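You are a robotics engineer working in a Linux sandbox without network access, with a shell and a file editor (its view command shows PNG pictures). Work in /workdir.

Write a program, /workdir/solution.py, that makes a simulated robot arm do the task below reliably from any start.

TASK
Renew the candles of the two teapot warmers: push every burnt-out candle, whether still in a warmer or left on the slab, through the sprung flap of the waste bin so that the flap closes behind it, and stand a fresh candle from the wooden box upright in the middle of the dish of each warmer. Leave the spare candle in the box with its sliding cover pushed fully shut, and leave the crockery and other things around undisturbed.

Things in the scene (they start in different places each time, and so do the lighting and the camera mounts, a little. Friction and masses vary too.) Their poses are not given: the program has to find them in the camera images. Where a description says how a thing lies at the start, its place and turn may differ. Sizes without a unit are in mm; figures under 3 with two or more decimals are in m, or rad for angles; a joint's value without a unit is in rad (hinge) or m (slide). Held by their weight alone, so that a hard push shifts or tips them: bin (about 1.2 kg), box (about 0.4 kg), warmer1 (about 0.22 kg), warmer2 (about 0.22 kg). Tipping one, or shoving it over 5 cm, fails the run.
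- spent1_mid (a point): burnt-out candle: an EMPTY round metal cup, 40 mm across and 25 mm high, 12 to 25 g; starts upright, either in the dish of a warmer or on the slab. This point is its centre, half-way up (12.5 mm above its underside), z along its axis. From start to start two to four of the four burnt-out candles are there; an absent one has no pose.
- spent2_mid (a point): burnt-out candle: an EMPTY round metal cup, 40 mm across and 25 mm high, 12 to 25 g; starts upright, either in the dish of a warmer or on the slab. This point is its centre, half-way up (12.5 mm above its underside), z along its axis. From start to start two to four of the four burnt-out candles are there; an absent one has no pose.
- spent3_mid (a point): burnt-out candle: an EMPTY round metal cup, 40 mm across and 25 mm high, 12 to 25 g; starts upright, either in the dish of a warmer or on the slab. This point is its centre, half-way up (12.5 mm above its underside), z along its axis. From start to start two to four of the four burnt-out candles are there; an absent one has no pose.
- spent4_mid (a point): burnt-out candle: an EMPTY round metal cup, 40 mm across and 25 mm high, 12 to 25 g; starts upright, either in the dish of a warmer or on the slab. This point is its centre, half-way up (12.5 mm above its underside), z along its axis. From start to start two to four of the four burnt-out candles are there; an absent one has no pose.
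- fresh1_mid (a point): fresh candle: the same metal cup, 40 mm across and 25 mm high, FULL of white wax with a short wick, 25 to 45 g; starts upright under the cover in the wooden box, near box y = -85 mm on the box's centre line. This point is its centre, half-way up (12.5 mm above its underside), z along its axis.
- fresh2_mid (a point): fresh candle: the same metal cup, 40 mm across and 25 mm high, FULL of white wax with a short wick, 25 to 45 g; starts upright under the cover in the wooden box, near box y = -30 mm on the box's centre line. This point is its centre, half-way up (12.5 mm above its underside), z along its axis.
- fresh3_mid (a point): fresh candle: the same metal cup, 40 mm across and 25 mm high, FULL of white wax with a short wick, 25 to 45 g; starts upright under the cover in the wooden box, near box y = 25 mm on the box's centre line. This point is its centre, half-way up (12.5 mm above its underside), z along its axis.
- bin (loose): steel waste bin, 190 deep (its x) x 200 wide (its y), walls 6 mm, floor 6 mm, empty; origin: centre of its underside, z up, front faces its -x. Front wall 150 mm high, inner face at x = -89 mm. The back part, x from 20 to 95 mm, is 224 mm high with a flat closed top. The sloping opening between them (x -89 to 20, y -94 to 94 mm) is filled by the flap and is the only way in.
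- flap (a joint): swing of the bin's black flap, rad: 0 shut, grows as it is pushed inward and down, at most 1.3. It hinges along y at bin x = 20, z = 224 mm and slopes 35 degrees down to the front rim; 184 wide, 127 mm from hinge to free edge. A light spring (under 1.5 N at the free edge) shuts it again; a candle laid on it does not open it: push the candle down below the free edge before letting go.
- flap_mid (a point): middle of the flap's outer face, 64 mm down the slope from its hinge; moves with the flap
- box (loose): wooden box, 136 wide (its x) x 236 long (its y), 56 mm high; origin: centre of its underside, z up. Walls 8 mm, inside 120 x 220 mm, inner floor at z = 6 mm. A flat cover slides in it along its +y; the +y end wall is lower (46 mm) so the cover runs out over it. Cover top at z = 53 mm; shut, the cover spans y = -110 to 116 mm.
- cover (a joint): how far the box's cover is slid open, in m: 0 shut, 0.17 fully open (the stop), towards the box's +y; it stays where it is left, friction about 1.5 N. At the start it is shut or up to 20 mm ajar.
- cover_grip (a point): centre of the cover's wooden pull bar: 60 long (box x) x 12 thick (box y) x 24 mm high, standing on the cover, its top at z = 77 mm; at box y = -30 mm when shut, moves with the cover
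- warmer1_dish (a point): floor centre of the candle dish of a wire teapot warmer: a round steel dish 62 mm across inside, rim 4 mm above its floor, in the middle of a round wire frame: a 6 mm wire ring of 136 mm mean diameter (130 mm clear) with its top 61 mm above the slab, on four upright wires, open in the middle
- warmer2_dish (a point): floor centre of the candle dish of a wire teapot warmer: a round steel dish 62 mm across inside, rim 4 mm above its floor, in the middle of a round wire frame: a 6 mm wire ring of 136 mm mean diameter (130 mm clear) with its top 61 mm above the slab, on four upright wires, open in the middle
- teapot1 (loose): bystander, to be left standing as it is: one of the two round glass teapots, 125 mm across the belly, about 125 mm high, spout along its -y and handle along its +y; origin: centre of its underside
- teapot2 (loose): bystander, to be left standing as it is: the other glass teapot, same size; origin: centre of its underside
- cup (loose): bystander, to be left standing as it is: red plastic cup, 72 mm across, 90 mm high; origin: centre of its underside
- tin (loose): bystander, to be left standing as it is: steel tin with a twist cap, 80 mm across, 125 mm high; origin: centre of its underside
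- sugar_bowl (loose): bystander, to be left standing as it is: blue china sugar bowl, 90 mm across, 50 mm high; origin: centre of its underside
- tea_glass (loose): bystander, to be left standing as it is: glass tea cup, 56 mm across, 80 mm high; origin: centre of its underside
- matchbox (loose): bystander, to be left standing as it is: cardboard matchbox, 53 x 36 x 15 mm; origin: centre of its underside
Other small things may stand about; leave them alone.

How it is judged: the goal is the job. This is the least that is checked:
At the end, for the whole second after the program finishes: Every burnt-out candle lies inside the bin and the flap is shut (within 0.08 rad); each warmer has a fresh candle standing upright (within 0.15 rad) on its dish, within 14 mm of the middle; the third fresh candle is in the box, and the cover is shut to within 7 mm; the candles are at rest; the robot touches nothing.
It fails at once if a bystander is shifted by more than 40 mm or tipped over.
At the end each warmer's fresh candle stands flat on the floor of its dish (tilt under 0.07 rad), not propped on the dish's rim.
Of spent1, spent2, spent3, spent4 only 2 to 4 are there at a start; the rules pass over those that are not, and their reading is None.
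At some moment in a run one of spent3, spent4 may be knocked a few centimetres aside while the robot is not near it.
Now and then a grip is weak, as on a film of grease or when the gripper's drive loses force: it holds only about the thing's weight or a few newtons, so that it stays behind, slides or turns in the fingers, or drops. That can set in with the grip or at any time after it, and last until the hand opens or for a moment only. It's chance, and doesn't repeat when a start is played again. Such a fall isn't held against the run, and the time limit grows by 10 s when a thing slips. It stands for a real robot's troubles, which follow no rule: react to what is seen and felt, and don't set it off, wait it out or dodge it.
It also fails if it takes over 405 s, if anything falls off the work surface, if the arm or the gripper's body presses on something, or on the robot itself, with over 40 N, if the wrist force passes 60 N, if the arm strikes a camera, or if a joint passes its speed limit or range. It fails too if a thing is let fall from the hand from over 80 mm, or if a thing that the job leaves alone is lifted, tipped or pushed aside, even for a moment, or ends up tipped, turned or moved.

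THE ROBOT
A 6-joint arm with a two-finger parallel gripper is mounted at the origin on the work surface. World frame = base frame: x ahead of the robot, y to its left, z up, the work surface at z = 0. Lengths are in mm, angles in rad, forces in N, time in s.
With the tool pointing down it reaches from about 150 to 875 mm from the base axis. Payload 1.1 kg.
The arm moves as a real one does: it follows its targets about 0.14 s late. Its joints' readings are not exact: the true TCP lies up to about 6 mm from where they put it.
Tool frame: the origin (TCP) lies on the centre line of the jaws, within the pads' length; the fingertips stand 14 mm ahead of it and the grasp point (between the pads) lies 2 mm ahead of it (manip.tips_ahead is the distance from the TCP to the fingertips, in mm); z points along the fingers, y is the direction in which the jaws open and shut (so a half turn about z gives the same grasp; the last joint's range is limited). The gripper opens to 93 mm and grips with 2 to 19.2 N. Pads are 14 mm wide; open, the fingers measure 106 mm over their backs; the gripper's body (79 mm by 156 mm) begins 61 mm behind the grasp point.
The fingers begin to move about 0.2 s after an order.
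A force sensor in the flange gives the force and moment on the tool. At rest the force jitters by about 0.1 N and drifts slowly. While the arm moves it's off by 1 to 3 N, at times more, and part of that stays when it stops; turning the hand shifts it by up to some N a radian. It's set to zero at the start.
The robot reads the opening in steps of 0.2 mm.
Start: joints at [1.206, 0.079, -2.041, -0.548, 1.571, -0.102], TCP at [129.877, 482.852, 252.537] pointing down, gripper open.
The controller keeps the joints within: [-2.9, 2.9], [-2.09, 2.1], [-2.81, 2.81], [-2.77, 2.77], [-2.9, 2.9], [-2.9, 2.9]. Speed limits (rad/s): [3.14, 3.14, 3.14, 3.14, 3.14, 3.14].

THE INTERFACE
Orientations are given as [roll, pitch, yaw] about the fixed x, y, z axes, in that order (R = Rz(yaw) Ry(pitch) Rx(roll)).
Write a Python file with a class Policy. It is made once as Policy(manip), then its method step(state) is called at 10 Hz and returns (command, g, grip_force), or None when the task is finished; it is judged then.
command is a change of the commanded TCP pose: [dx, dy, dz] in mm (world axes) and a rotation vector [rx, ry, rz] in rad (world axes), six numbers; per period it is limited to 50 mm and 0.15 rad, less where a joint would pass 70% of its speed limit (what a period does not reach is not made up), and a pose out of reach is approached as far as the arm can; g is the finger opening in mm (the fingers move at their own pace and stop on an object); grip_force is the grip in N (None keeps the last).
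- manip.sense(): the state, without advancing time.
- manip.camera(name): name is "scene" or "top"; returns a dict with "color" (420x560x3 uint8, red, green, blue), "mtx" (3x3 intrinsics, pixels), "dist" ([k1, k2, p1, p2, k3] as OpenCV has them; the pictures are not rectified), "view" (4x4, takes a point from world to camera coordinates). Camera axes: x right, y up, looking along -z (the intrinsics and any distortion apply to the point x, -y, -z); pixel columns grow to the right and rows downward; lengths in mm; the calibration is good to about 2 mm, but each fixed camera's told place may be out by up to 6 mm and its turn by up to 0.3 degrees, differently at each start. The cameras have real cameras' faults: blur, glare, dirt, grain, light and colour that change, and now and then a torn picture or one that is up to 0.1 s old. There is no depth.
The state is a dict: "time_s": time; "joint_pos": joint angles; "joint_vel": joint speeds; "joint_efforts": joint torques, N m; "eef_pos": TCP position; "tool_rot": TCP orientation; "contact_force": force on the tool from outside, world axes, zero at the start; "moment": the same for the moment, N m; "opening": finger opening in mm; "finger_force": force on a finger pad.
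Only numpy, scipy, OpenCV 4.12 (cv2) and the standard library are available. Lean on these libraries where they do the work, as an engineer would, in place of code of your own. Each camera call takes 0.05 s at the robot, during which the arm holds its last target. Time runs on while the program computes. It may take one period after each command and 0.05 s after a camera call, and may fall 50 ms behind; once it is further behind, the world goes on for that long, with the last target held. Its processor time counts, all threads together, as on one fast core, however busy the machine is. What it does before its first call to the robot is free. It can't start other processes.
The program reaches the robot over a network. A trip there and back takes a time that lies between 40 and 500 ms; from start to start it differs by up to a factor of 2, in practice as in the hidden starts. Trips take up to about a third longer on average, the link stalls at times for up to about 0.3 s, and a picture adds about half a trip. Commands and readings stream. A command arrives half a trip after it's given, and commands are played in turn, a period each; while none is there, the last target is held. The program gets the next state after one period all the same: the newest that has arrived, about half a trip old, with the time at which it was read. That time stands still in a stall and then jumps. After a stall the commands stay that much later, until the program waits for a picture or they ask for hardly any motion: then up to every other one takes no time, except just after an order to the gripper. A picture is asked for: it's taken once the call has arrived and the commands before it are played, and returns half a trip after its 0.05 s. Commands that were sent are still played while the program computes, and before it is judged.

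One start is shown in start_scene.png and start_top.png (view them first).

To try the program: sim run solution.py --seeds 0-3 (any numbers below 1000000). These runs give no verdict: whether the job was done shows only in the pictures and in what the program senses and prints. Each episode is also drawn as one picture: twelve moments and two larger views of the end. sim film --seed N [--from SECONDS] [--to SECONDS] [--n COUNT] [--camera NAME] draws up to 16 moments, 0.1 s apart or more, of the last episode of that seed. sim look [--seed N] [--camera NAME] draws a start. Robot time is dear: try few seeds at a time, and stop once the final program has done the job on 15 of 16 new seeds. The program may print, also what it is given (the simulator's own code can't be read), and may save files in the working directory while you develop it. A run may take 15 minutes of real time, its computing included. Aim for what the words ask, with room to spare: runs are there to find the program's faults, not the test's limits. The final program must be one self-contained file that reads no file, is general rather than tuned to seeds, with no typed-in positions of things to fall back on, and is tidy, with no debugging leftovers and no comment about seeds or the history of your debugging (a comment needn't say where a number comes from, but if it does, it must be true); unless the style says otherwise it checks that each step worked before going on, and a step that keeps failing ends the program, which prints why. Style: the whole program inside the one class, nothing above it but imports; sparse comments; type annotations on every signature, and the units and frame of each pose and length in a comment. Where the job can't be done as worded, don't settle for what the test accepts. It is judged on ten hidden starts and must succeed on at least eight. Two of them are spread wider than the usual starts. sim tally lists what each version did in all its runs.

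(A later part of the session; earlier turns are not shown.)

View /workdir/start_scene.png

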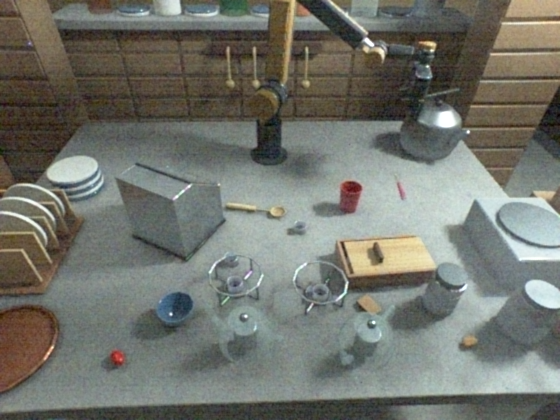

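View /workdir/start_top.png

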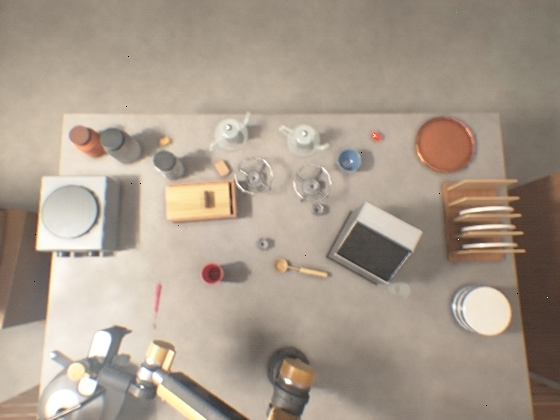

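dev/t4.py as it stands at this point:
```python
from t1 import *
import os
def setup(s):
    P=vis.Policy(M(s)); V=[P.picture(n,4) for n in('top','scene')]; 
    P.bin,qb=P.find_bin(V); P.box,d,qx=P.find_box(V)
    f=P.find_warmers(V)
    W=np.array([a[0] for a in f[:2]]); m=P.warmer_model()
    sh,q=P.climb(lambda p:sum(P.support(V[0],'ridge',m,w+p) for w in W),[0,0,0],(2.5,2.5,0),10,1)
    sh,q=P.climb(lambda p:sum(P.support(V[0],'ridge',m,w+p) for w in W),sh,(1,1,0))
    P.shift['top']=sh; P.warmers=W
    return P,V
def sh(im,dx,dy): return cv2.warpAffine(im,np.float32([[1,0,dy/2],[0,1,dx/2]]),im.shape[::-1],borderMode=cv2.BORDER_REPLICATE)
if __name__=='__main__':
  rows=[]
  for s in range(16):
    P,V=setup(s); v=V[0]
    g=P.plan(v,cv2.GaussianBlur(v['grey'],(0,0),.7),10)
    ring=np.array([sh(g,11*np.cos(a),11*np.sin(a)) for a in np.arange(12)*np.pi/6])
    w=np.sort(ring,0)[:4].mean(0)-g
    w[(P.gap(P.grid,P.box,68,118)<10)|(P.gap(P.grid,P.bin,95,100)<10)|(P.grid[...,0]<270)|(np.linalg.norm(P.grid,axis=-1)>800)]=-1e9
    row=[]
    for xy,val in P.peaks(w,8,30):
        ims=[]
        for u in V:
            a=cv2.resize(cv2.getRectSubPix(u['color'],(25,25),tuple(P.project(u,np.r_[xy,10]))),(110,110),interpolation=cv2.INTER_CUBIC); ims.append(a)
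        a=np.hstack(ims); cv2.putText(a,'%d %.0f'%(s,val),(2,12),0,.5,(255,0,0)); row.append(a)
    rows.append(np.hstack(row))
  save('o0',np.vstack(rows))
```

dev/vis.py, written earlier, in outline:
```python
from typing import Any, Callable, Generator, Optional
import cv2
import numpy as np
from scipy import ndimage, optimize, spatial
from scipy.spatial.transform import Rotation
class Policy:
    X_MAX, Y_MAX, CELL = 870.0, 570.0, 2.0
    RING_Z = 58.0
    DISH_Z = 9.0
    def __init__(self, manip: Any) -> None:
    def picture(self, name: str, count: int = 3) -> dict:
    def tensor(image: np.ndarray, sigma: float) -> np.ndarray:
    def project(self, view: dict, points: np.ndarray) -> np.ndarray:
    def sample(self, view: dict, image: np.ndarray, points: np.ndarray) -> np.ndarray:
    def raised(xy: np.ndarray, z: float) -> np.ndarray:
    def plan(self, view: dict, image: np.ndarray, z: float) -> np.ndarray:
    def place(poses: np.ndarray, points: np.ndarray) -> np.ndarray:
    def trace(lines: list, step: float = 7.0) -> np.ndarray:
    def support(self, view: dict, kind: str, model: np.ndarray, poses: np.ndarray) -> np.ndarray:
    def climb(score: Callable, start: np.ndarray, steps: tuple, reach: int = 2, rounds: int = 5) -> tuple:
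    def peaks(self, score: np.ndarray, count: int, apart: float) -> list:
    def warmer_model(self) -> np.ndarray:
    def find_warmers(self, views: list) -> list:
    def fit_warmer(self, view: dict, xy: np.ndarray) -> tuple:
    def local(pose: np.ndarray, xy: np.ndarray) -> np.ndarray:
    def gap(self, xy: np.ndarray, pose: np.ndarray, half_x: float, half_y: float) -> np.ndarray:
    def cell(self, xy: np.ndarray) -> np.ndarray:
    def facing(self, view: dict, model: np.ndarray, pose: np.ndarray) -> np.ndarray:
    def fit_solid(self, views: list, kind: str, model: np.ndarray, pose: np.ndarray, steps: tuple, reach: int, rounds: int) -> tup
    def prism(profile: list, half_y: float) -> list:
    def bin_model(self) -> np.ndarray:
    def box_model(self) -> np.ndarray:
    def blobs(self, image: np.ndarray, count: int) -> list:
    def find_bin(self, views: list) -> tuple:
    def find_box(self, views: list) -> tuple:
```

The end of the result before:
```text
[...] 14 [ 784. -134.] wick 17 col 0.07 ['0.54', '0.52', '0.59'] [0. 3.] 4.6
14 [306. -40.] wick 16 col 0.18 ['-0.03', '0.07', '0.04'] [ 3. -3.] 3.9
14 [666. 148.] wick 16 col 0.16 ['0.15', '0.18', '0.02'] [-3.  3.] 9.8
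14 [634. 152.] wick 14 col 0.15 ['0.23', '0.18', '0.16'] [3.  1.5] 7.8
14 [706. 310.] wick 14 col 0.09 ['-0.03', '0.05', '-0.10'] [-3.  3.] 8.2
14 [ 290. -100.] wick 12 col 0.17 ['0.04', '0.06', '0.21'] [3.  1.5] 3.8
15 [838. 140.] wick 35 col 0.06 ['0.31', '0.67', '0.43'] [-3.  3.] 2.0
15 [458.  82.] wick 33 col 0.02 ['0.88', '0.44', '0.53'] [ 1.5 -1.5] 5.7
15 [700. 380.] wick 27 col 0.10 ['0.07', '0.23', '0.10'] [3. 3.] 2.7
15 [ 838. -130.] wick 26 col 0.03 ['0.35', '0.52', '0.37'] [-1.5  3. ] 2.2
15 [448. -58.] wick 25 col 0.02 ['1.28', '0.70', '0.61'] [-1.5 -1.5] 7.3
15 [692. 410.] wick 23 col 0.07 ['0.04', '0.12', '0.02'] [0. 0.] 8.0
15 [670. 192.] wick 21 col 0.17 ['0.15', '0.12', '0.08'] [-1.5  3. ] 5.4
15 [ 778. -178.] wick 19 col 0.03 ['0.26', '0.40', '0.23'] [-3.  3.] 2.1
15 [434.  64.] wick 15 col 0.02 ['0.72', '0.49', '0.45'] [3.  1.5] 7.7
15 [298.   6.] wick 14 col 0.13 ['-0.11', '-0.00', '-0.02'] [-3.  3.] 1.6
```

```bash
cd /workdir/dev; cat > t5.py <<'E'
from t4 import *
def circ(P,r,z,n=24):
    a=np.arange(n+1)*2*np.pi/n
    return P.trace([P.raised(r*np.c_[np.cos(a),np.sin(a)],z)],100)
def outline(P,v,xy,r=20.5):
    m=np.r_[circ(P,r,25),circ(P,r,0)]
    to=v['eye'][:2]-xy; near=m[:,0,:2]@to>0
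    return m[near==(m[:,0,2]==0)]
R=[]
for s in range(16):
    P,V=setup(s); v=V[0]
    g=P.plan(v,cv2.GaussianBlur(v['grey'],(0,0),.7),8)
    ring=np.array([sh(g,11*np.cos(a),11*np.sin(a)) for a in np.arange(12)*np.pi/6])
    w=np.sort(ring,0)[:4].mean(0)-g; wmin=ring.min(0)-g
    w[(P.gap(P.grid,P.box,68,118)<15)|(P.gap(P.grid,P.bin,95,100)<15)|(P.grid[...,0]<250)|(np.linalg.norm(P.grid,axis=-1)>850)]=-1e9
    col=cv2.GaussianBlur(v['color'],(0,0),1.2); col=np.log(col+20); col-=col.mean(2,keepdims=True); col-=np.median(col[150:330,150:420],(0,1)); col=np.linalg.norm(col,axis=2)
    colp=P.plan(v,col,15)
    dw=np.min([np.linalg.norm(P.grid-q[:2],axis=-1) for q in P.warmers],0)
    w[dw<80]=-1e9
    for xy,val in P.peaks(w,20,30):
        if val<10: break
        c=np.percentile(colp[np.linalg.norm(P.grid-xy,axis=-1)<26],90)
        if c>.15: continue
        p=np.r_[xy,0]
        a=P.climb(lambda p:P.support(v,'edge',outline(P,v,xy),p),p,(1.5,1.5,0),2,1)[1]
        a2=P.climb(lambda p:P.support(v,'edge',circ(P,6,8,12),p),p,(1,1,0),1,1)[1]
        u=V[1]
        b=P.climb(lambda p:P.support(u,'edge',outline(P,u,xy),p),p,(2,2,0),3,1)
        b2=P.climb(lambda p:P.support(u,'ridge',circ(P,19,25),p),p,(2,2,0),3,1)
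        ray=v['eye']-P.shift['top']-np.r_[xy,8]; k=np.r_[xy,8]+ray*(112/ray[2])
        kn=P.climb(lambda p:P.support(u,'edge',circ(P,11,120,12),p),np.r_[k[:2],0],(2,2,0),6,1)[1]
        R.append((a+a2+b[1],f'{s} {xy} wick {val:.0f} min {wmin[tuple(P.cell(xy))]:.0f} col {c:.2f} top {a:.2f} spot {a2:.2f} scene {b[1]:.2f} {b2[1]:.2f} {(b[0]-p)[:2]} {(b2[0]-p)[:2]} knob {kn:.2f}'))
for r in sorted(R)[::-1][:60]: print('%.2f'%r[0],r[1])
E
OMP_NUM_THREADS=1 python3 t5.py
```

```text
3.50 14 [462. -64.] wick 23 min 20 col 0.05 top 1.34 spot 1.01 scene 1.15 0.40 [ 0. -2.] [6. 6.] knob 0.56
3.23 15 [448. -58.] wick 25 min 21 col 0.02 top 1.32 spot 1.00 scene 0.90 0.26 [4. 0.] [0. 4.] knob 0.38
3.17 9 [458. -54.] wick 40 min 39 col 0.02 top 1.13 spot 1.27 scene 0.77 0.54 [6. 0.] [2. 2.] knob 0.18
3.16 2 [ 438. -210.] wick 30 min 29 col 0.06 top 0.92 spot 1.13 scene 1.10 0.38 [4. 2.] [-6.  4.] knob 0.14
3.04 7 [ 380. -186.] wick 40 min 37 col 0.06 top 0.88 spot 1.35 scene 0.80 0.33 [0. 0.] [6. 6.] knob 0.09
3.00 10 [ 426. -160.] wick 45 min 40 col 0.06 top 0.83 spot 1.43 scene 0.74 0.31 [-4. -2.] [-4.  2.] knob 0.09
2.98 1 [432.  56.] wick 38 min 33 col 0.04 top 0.75 spot 1.25 scene 0.98 0.26 [2. 0.] [ 0. -4.] knob 0.14
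2.97 5 [ 376. -200.] wick 28 min 23 col 0.09 top 1.07 spot 1.17 scene 0.72 0.41 [ 2. -2.] [-4.  2.] knob 0.13
2.96 13 [416. -88.] wick 31 min 28 col 0.06 top 0.99 spot 1.16 scene 0.81 0.57 [ 0. -2.] [ 4. -2.] knob 0.14
2.94 0 [ 488. -164.] wick 32 min 30 col 0.04 top 1.12 spot 1.16 scene 0.66 0.39 [-4. -2.] [6. 6.] knob 0.14
2.89 12 [410. 166.] wick 35 min 31 col 0.05 top 1.12 spot 1.30 scene 0.48 0.47 [ 6. -2.] [2. 2.] knob 0.19
2.75 8 [ 466. -122.] wick 33 min 29 col 0.08 top 0.81 spot 1.18 scene 0.75 0.67 [0. 0.] [ 6. -2.] knob 0.83
2.72 15 [458.  82.] wick 33 min 25 col 0.02 top 0.88 spot 1.20 scene 0.64 0.29 [ 0. -2.] [0. 6.] knob 0.16
2.64 8 [436.  92.] wick 38 min 33 col 0.07 top 0.68 spot 1.22 scene 0.75 0.48 [ 4. -4.] [-4. -6.] knob 0.18
2.62 9 [ 412. -188.] wick 45 min 42 col 0.03 top 1.07 spot 1.24 scene 0.31 0.30 [-6.  2.] [2. 2.] knob 0.14
2.60 12 [480. -90.] wick 34 min 33 col 0.04 top 0.82 spot 1.25 scene 0.52 0.48 [-2.  0.] [ 2. -4.] knob 0.21
2.55 11 [416. -78.] wick 37 min 33 col 0.02 top 0.66 spot 1.33 scene 0.56 0.43 [4. 2.] [-4.  6.] knob 0.11
2.49 7 [398. 126.] wick 27 min 27 col 0.05 top 1.16 spot 1.05 scene 0.28 0.44 [6. 6.] [0. 0.] knob 0.11
2.48 6 [ 410. -186.] wick 50 min 45 col 0.06 top 0.65 spot 1.42 scene 0.41 0.48 [6. 2.] [6. 0.] knob 0.11
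2.45 6 [398. 134.] wick 49 min 46 col 0.05 top 0.63 spot 1.21 scene 0.61 0.47 [-2.  2.] [6. 2.] knob 0.07
2.44 4 [428. -56.] wick 36 min 29 col 0.04 top 0.80 spot 1.08 scene 0.56 0.40 [-4. -6.] [6. 6.] knob 0.13
2.35 13 [440. -18.] wick 25 min 22 col 0.06 top 0.88 spot 1.12 scene 0.35 0.27 [-6. -6.] [ 4. -4.] knob 0.15
2.22 3 [488.  78.] wick 25 min 22 col 0.04 top 0.74 spot 0.77 scene 0.71 0.62 [-2. -2.] [6. 4.] knob 0.18
1.79 15 [ 778. -178.] wick 19 min 11 col 0.03 top 0.50 spot 0.89 scene 0.39 0.04 [-4. -2.] [6. 2.] knob 0.45
1.76 2 [418. 124.] wick 17 min 13 col 0.05 top 0.19 spot 0.90 scene 0.67 0.45 [-6. -2.] [-6.  2.] knob 0.36
1.69 8 [806.  54.] wick 15 min 6 col 0.07 top 0.42 spot 0.79 scene 0.47 0.31 [-6.  0.] [0. 2.] knob 0.18
1.69 5 [702. 380.] wick 22 min 19 col 0.08 top 0.29 spot 1.06 scene 0.34 0.43 [-4.  2.] [0. 4.] knob 0.42
1.62 3 [ 278. -134.] wick 32 min 24 col 0.14 top 0.11 spot 1.28 scene 0.22 0.05 [-2.  6.] [ 4. -2.] knob 0.12
1.61 9 [ 400. -220.] wick 15 min 10 col 0.03 top 0.65 spot 0.79 scene 0.18 0.19 [ 6. -6.] [4. 0.] knob 0.06
1.61 1 [706. 222.] wick 43 min 38 col 0.09 top 0.27 spot 1.07 scene 0.27 0.16 [6. 6.] [-2. -6.] knob 0.08
1.51 15 [432.  66.] wick 12 min 3 col 0.02 top 0.73 spot 0.70 scene 0.08 0.23 [ 4. -2.] [6. 2.] knob 0.17
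1.45 12 [844.  88.] wick 52 min 35 col 0.09 top 0.41 spot 1.02 scene 0.01 0.19 [-6.  6.] [0. 4.] knob 1.08
1.44 4 [ 340. -102.] wick 23 min 22 col 0.15 top 0.21 spot 0.95 scene 0.28 0.08 [-6.  6.] [6. 6.] knob 0.06
1.44 4 [ 610. -144.] wick 20 min 17 col 0.03 top 0.14 spot 0.89 scene 0.41 0.24 [-4.  4.] [-4. -2.] knob 0.35
1.42 15 [838. 140.] wick 35 min 11 col 0.06 top 0.42 spot 0.92 scene 0.08 0.15 [-4.  0.] [4. 2.] knob 0.79
1.36 0 [ 320. -124.] wick 24 min 16 col 0.15 top 0.19 spot 1.02 scene 0.15 0.06 [0. 6.] [-6. -6.] knob 0.14
1.35 7 [ 270. -112.] wick 29 min 18 col 0.14 top 0.17 spot 0.96 scene 0.22 0.08 [-4.  6.] [-6.  2.] knob 0.12
1.35 2 [ 806. -110.] wick 22 min 7 col 0.07 top 0.68 spot 0.55 scene 0.12 0.30 [-6. -2.] [-6. -6.] knob 0.98
1.33 11 [ 320. -116.] wick 28 min 25 col 0.05 top 0.03 spot 1.19 scene 0.12 0.04 [2. 4.] [-6.  4.] knob 0.12
1.28 12 [738. 394.] wick 24 min 9 col 0.11 top 0.14 spot 0.63 scene 0.52 0.35 [ 0. -6.] [6. 4.] knob 0.31
1.26 7 [838. 134.] wick 18 min -2 col 0.07 top 0.64 spot 0.43 scene 0.18 0.25 [6. 4.] [0. 2.] knob 0.91
1.25 2 [818. 104.] wick 17 min 7 col 0.07 top 0.68 spot 0.45 scene 0.12 0.23 [6. 2.] [4. 0.] knob 0.84
1.25 9 [ 810. -134.] wick 14 min 12 col 0.03 top 0.47 spot 0.76 scene 0.02 0.40 [2. 6.] [-2.  6.] knob 0.16
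1.24 15 [692. 410.] wick 23 min 13 col 0.07 top -0.01 spot 0.80 scene 0.45 0.45 [ 0. -6.] [ 0. -6.] knob 0.28
1.24 6 [754. 382.] wick 11 min 8 col 0.09 top 0.63 spot 0.60 scene 0.00 -0.02 [-6. -6.] [6. 6.] knob 0.50
1.21 5 [690. 176.] wick 24 min 19 col 0.09 top 0.05 spot 0.71 scene 0.44 0.02 [-6.  4.] [-6.  0.] knob 0.11
1.21 11 [ 808. -228.] wick 20 min 10 col 0.02 top 0.23 spot 0.72 scene 0.26 0.12 [0. 4.] [ 4. -6.] knob 0.09
1.19 5 [ 256. -162.] wick 29 min 26 col 0.12 top 0.10 spot 1.02 scene 0.08 0.01 [-2.  6.] [6. 6.] knob 0.18
1.18 14 [ 784. -134.] wick 17 min 7 col 0.07 top 0.57 spot 0.44 scene 0.16 0.18 [-6.  0.] [-6.  0.] knob 0.94
1.18 8 [ 278. -152.] wick 36 min 20 col 0.12 top -0.01 spot 1.07 scene 0.12 0.06 [4. 6.] [4. 6.] knob 0.26
1.17 15 [ 754. -154.] wick 10 min 2 col 0.03 top 0.11 spot 0.73 scene 0.34 0.08 [-6.  6.] [-6.  0.] knob 0.42
1.17 6 [716. 394.] wick 11 min 8 col 0.09 top 0.53 spot 0.39 scene 0.24 0.17 [-6. -6.] [-6.  0.] knob 0.33
1.16 5 [802.  84.] wick 14 min 4 col 0.03 top 0.41 spot 0.60 scene 0.16 0.17 [-6.  6.] [6. 0.] knob 1.30
1.16 14 [ 292. -124.] wick 28 min 18 col 0.13 top 0.06 spot 1.01 scene 0.09 0.06 [6. 6.] [-6.  6.] knob 0.17
1.16 14 [808. 150.] wick 28 min 17 col 0.07 top 0.43 spot 0.59 scene 0.14 0.19 [-6. -6.] [ 6. -4.] knob 1.10
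1.16 9 [674. 314.] wick 12 min 9 col 0.03 top 0.35 spot 0.64 scene 0.17 0.04 [6. 0.] [-6.  2.] knob 0.24
1.16 4 [836. 152.] wick 22 min -2 col 0.09 top 0.67 spot 0.31 scene 0.18 0.16 [6. 4.] [ 2. -6.] knob 0.97
1.15 5 [ 750. -162.] wick 13 min 0 col 0.04 top 0.28 spot 0.63 scene 0.24 0.03 [-6. -6.] [6. 6.] knob 0.23
1.15 10 [ 826. -174.] wick 15 min 11 col 0.07 top 0.23 spot 0.90 scene 0.02 0.07 [6. 4.] [ 6. -6.] knob 0.44
1.14 0 [806.  30.] wick 12 min 9 col 0.05 top 0.16 spot 0.66 scene 0.32 0.29 [-6. -6.] [-6.  0.] knob 0.21
```

```bash
cd /workdir/dev; cat > t6.py <<'E'
from t4 import *
from scipy import ndimage
def votes(P,v,r,z,floor=1.0):
    flat=P.plan(v,v['grey'],z)
    gx,gy=(ndimage.gaussian_filter(flat,1.3,order=o) for o in((0,1),(1,0)))
    xx,xy,yy=(cv2.GaussianBlur(a,(0,0),1) for a in(gx*gx,gx*gy,gy*gy))
    out=0
    for t in np.arange(12)*np.pi/12:
        c,s=np.cos(t),np.sin(t); a=np.abs(xx*c*c+2*xy*c*s+yy*s*s); b=np.abs(xx+yy-a)
        w=np.log((a+floor**2)/(b+floor**2))/2
        w=np.clip(w,-1,1.2).astype(np.float32)
        for q in(-r/2,r/2): out=out+cv2.warpAffine(w,np.float32([[1,0,q*c],[0,1,q*s]]),w.shape[::-1])/24
    return out
if __name__=='__main__':
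  ims=[]
  for s in range(16):
    P,V=setup(s); v=V[0]
    bad=(P.gap(P.grid,P.box,68,118)<20)|(P.gap(P.grid,P.bin,95,100)<20)|(np.min([np.linalg.norm(P.grid-q[:2],axis=-1) for q in P.warmers],0)<85)
    im=P.plan(v,v['color'],100).copy(); out=[]
    for nm,parts,n,col in(('pot',[(29,104),(10,118)],2,(255,0,0)),('tin',[(38,122)],1,(0,255,0)),('cup',[(36,90)],1,(0,0,255)),('glass',[(27,80)],1,(255,0,255))):
        T=np.mean([cv2.dilate(np.mean([votes(P,u,r,z,.5) for r,z in parts],0),np.ones((5,5))) for u in V],0); T[bad]=-9
        pk=P.peaks(T,n+1,80); out.append(nm+' '+' '.join('%.2f'%a[1] for a in pk))
        for xy,_ in pk[:n]:
            cv2.circle(im,tuple(int(a) for a in P.cell(xy)[::-1]),int(parts[0][0]/2),col,1); bad|=np.linalg.norm(P.grid-xy,axis=-1)<70
    print(s,out); ims.append(im[:,60:-60])
  save('o0',grid(ims,4))
E
OMP_NUM_THREADS=1 python3 t6.py
```

View /workdir/pics/o0.png

```text
0 ['pot 0.69 0.68 0.68', 'tin 1.07 0.78', 'cup 0.87 0.60', 'glass 0.70 0.69']
1 ['pot 0.70 0.69 0.54', 'tin 1.10 0.67', 'cup 1.01 0.78', 'glass 0.72 0.68']
2 ['pot 0.70 0.65 0.60', 'tin 1.15 0.75', 'cup 1.08 0.66', 'glass 0.66 0.55']
3 ['pot 0.67 0.66 0.50', 'tin 1.11 0.60', 'cup 0.66 0.62', 'glass 0.70 0.59']
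4 ['pot 0.78 0.72 0.64', 'tin 1.10 0.65', 'cup 0.72 0.56', 'glass 0.68 0.60']
5 ['pot 0.72 0.70 0.65', 'tin 0.83 0.78', 'cup 0.95 0.59', 'glass 0.86 0.59']
6 ['pot 0.58 0.54 0.52', 'tin 1.16 0.73', 'cup 1.08 0.60', 'glass 0.77 0.73']
7 ['pot 0.70 0.69 0.63', 'tin 1.10 0.64', 'cup 1.09 0.75', 'glass 0.82 0.71']
8 ['pot 0.77 0.70 0.57', 'tin 0.95 0.68', 'cup 0.99 0.68', 'glass 0.68 0.66']
9 ['pot 0.62 0.62 0.51', 'tin 0.92 0.66', 'cup 0.72 0.49', 'glass 0.65 0.57']
10 ['pot 0.71 0.70 0.64', 'tin 1.05 0.85', 'cup 0.88 0.66', 'glass 0.66 0.60']
11 ['pot 0.61 0.58 0.52', 'tin 0.89 0.66', 'cup 0.61 0.60', 'glass 0.54 0.51']
12 ['pot 0.83 0.72 0.56', 'tin 1.08 0.61', 'cup 1.08 0.68', 'glass 0.77 0.74']
13 ['pot 0.77 0.67 0.48', 'tin 0.87 0.68', 'cup 1.01 0.59', 'glass 0.59 0.54']
14 ['pot 0.71 0.61 0.59', 'tin 1.04 0.69', 'cup 0.67 0.64', 'glass 0.76 0.61']
15 ['pot 0.81 0.74 0.55', 'tin 1.06 0.72', 'cup 1.06 0.57', 'glass 0.67 0.63']
```

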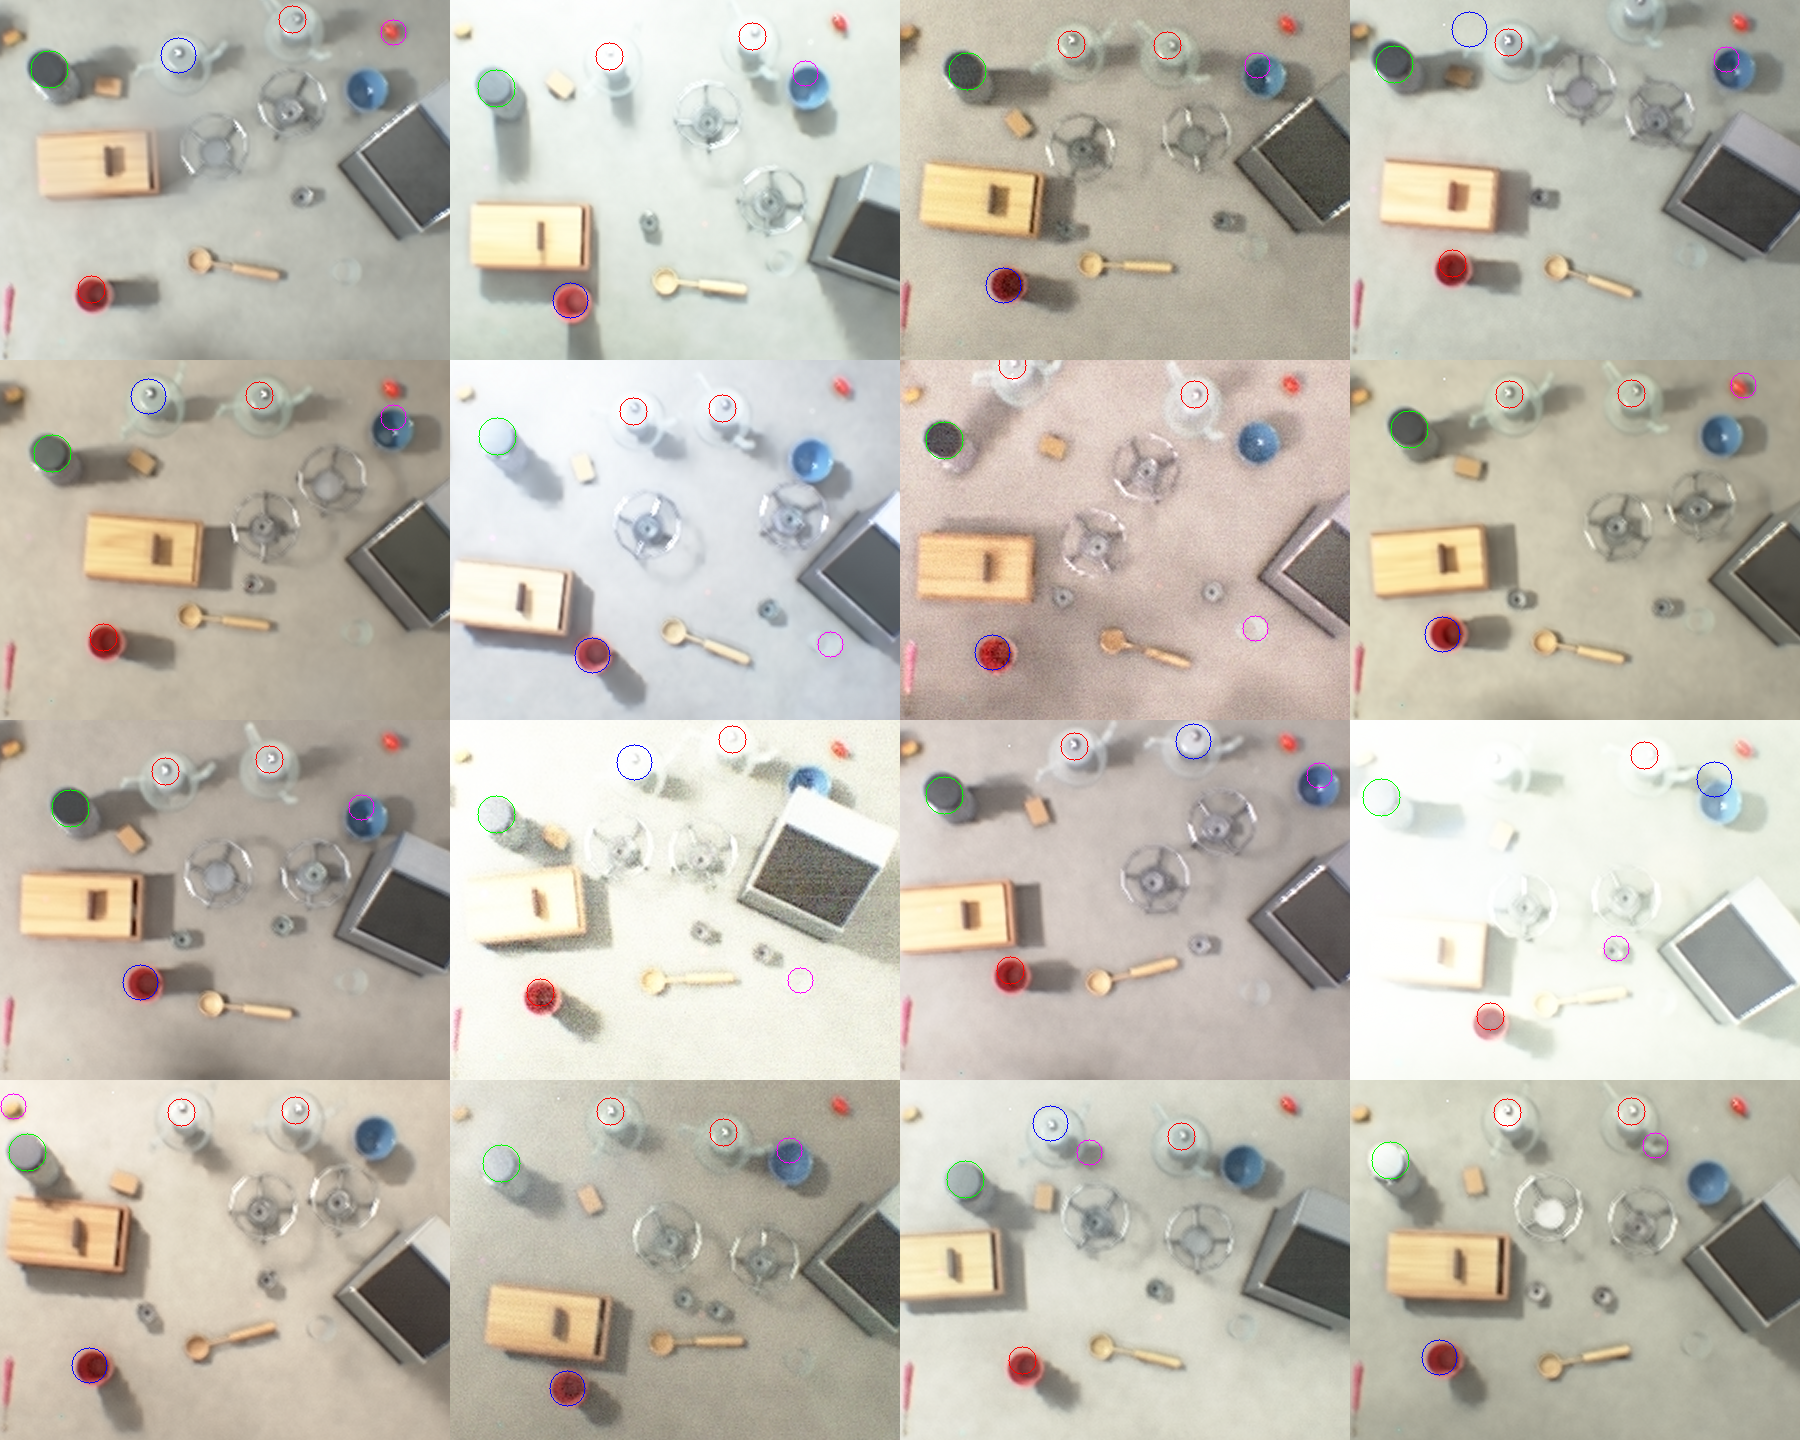

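```bash
cd /workdir/dev; cat > exp1.py <<'E'
import sys; sys.path.insert(0,'/workdir/dev')
import numpy as np, pickle, time, cv2
from scipy.spatial.transform import Rotation
import vis
class Policy(vis.Policy):
    def __init__(s,m):
        super().__init__(m); s.gen=None; s.g=93; s.rec=[]; s.bias=np.zeros(3); s.f=10
    def step(s,st):
        s.state=st
        if s.gen is None:
            s.pos=np.array(st['eef_pos']); s.rot=Rotation.from_euler('xyz',st['tool_rot']); s.gen=s.run()
        c=next(s.gen,None)
        if c is None:
            f='data/exp_%d.pkl'%time.time_ns(); print(f); pickle.dump(s.rec,open(f,'wb')); return None
        return c,s.g,s.f
    def move(s,p,yaw,v=300):
        R=Rotation.from_euler('xyz',[np.pi,0,yaw]);d=np.array(p,float)+s.bias-s.pos;r=(R*s.rot.inv()).as_rotvec()
        n=int(np.ceil(15*max(np.linalg.norm(d)/v,np.linalg.norm(r)/1.2,.2)))
        u=np.linspace(0,1,n+1);u=u*u*(3-2*u)
        for k in np.diff(u):
            s.pos=s.pos+d*k
            yield np.r_[d*k,r*k]
        s.rot=R
    def settle(s):
        for i in range(30):
            yield np.zeros(6)
            if i>4 and np.linalg.norm(s.state['eef_pos']-s.pos)<3 and np.abs(s.state['joint_vel']).max()<.01: break
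        s.pos=np.array(s.state['eef_pos']); s.rot=Rotation.from_euler('xyz',s.state['tool_rot'])
    def snap(s,tag,n=2,cams=('scene',)):
        yield from s.settle()
        s.rec.append((tag,s.state,{c:[s.manip.camera(c) for i in range(n)] for c in cams}))
    def touch(s,xy,z,yaw=0):
        s.g=0
        yield from s.move([*xy,130],yaw); yield from s.move([*xy,z+14+7],yaw); yield from s.settle()
        f0=s.state['contact_force'][2]
        for i in range(80):
            if s.state['contact_force'][2]-f0>3: break
            s.pos[2]-=.25; yield np.array([0,0,-.25,0,0,0])
        z=s.state['eef_pos'][2]-14; print('touch',np.round(xy),z.round(2),i); s.rec.append(('touch',s.state,{}))
        yield from s.move([*xy,130],yaw); s.g=93
        return z
    def run(s):
        yield from s.move([210,60,270],0)
        yield from s.snap('bg',4,('top','scene'))
        V=[s.picture(n,3) for n in('top','scene')]
        s.bin,_=s.find_bin(V); s.box,d,_=s.find_box(V); W=[f[0] for f in s.find_warmers(V)[:2]]
        print(s.bin,s.box,d,W)
        top=V[0]; e=s.plan(top,np.sqrt(top['edge'][...,0]+top['edge'][...,2]),10); e=cv2.dilate(cv2.GaussianBlur(e,(0,0),3),cv2.getStructuringElement(2,(51,51)))
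        free=(s.gap(s.grid,s.bin,95,100)>130)&(s.gap(s.grid,s.box,68,118)>60)&(e<np.percentile(e,22))
        spots=[]
        for aim in([500,0],[330,150]):
            xy=s.peaks(np.where(free,-np.linalg.norm(s.grid-aim,axis=-1),-1e6),1,1)[0][0]; spots.append(xy)
            z=yield from s.touch(xy,0)
            yield from s.snap('sight')
        s.bias[2]=z
        for xy,z in[(W[0][:2],150),(W[1][:2],150),(s.box[:2],150),((420,-100),150)]:
            yield from s.move([*s.pos[:2],270],0); yield from s.move([*xy,270],0); yield from s.move([*xy,z],0)
            yield from s.snap('sight')
        yield from s.move([420,-100,280],0)
        yield from s.move([*s.place(s.bin,[(-100,0,0)])[0,:2],280],0); yield from s.snap('sight')
        yield from s.move([420,0,280],0)
        y=s.box[2]; y=(y+np.pi)%(2*np.pi)-np.pi
        P=lambda a,z:s.place(s.box,[(0,a,z)])[0]
        s.g=50
        yield from s.move(P(-30+d,150),y); yield from s.move(P(-30+d,76),y,100); yield from s.move(P(-30+150+19,76),y,100); yield from s.move(P(-30+150+15,76),y); yield from s.move(P(-30+150+15,200),y)
        yield from s.move([210,60,270],0)
        yield from s.snap('open',4,('top','scene'))
        for w in W:
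            g=s.sample(top,cv2.GaussianBlur(top['grey'],(0,0),.7),s.raised(s.grid[np.linalg.norm(s.grid-w[:2],axis=-1)<18][None],12))
            print('dish',w,np.median(g)-g.min())
            if np.median(g)-g.min()<12:
                yield from s.move([*w[:2],270],0)
                yield from s.touch(w[:2],15,np.pi/4*0); yield from s.move([*w[:2],270],0); break
E
cd ..; sim run dev/exp1.py --seeds 2-4 | tee exp1.log
```

```text
seed 2: ran (76.54 s, 1.4 s of it while the program computed)
  peaks (forces smoothed over 0.04 s; joint_speed as a share of its limit): {'wrist_N': 15.45, 'joint_speed': 0.67}
  printed:
    [ 555.74873734 -378.12373734    5.42528714] [478.5        283.5          6.17365238] 18.0 [array([ 5.83000000e+02,  8.91250000e+01, -4.86332313e-01]), array([ 6.13250000e+02, -1.49625000e+02,  1.84532925e-01])]
    touch [500.   0.] 2.99 21
    touch [264.  40.] 1.25 43
    dish [ 5.83000000e+02  8.91250000e+01 -4.86332313e-01] 36.485733
    dish [ 6.13250000e+02 -1.49625000e+02  1.84532925e-01] 8.1145935
    touch [ 613. -150.] 7.8 68
    data/exp_1799222700518443376.pkl
seed 3: ran (68.88 s, 1.38 s of it while the program computed)
  peaks (forces smoothed over 0.04 s; joint_speed as a share of its limit): {'wrist_N': 18.65, 'joint_speed': 0.67}
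  printed:
    [ 485.81088913 -325.25          5.71708653] [480.5        274.5          6.19365238] 6.5 [array([ 7.11375e+02, -1.53750e+01,  2.00000e-02]), array([ 6.51625000e+02, -1.76375000e+02,  6.23365238e-01])]
    touch [512. -26.] 3.08 22
    touch [260.  62.] 1.23 44
    dish [ 7.11375e+02 -1.53750e+01  2.00000e-02] 15.04985
    dish [ 6.51625000e+02 -1.76375000e+02  6.23365238e-01] 43.170746
    data/exp_1799222695984440386.pkl
seed 4: ran (81.76 s, 1.32 s of it while the program computed)
  peaks (forces smoothed over 0.04 s; joint_speed as a share of its limit): {'wrist_N': 20.12, 'joint_speed': 0.67}
  printed:
    [ 469.99873734 -398.12373734    5.42028714] [ 4.945e+02  1.650e+02 -7.500e-02] 11.5 [array([ 6.42750000e+02, -2.23000000e+02, -1.84532925e-01]), array([ 5.4425e+02, -8.3750e+01, -2.7500e-02])]
    touch [614.   2.] 3.67 21
    touch [274.  46.] 1.21 35
    dish [ 6.42750000e+02 -2.23000000e+02 -1.84532925e-01] 11.042725
    touch [ 643. -223.] 8.06 70
    data/exp_1799222703311010659.pkl
seed 2 drawn, picture: /workdir/pics/film_20_2.png
seed 3 drawn, picture: /workdir/pics/film_20_3.png
seed 4 drawn, picture: /workdir/pics/film_20_4.png
3 run
```

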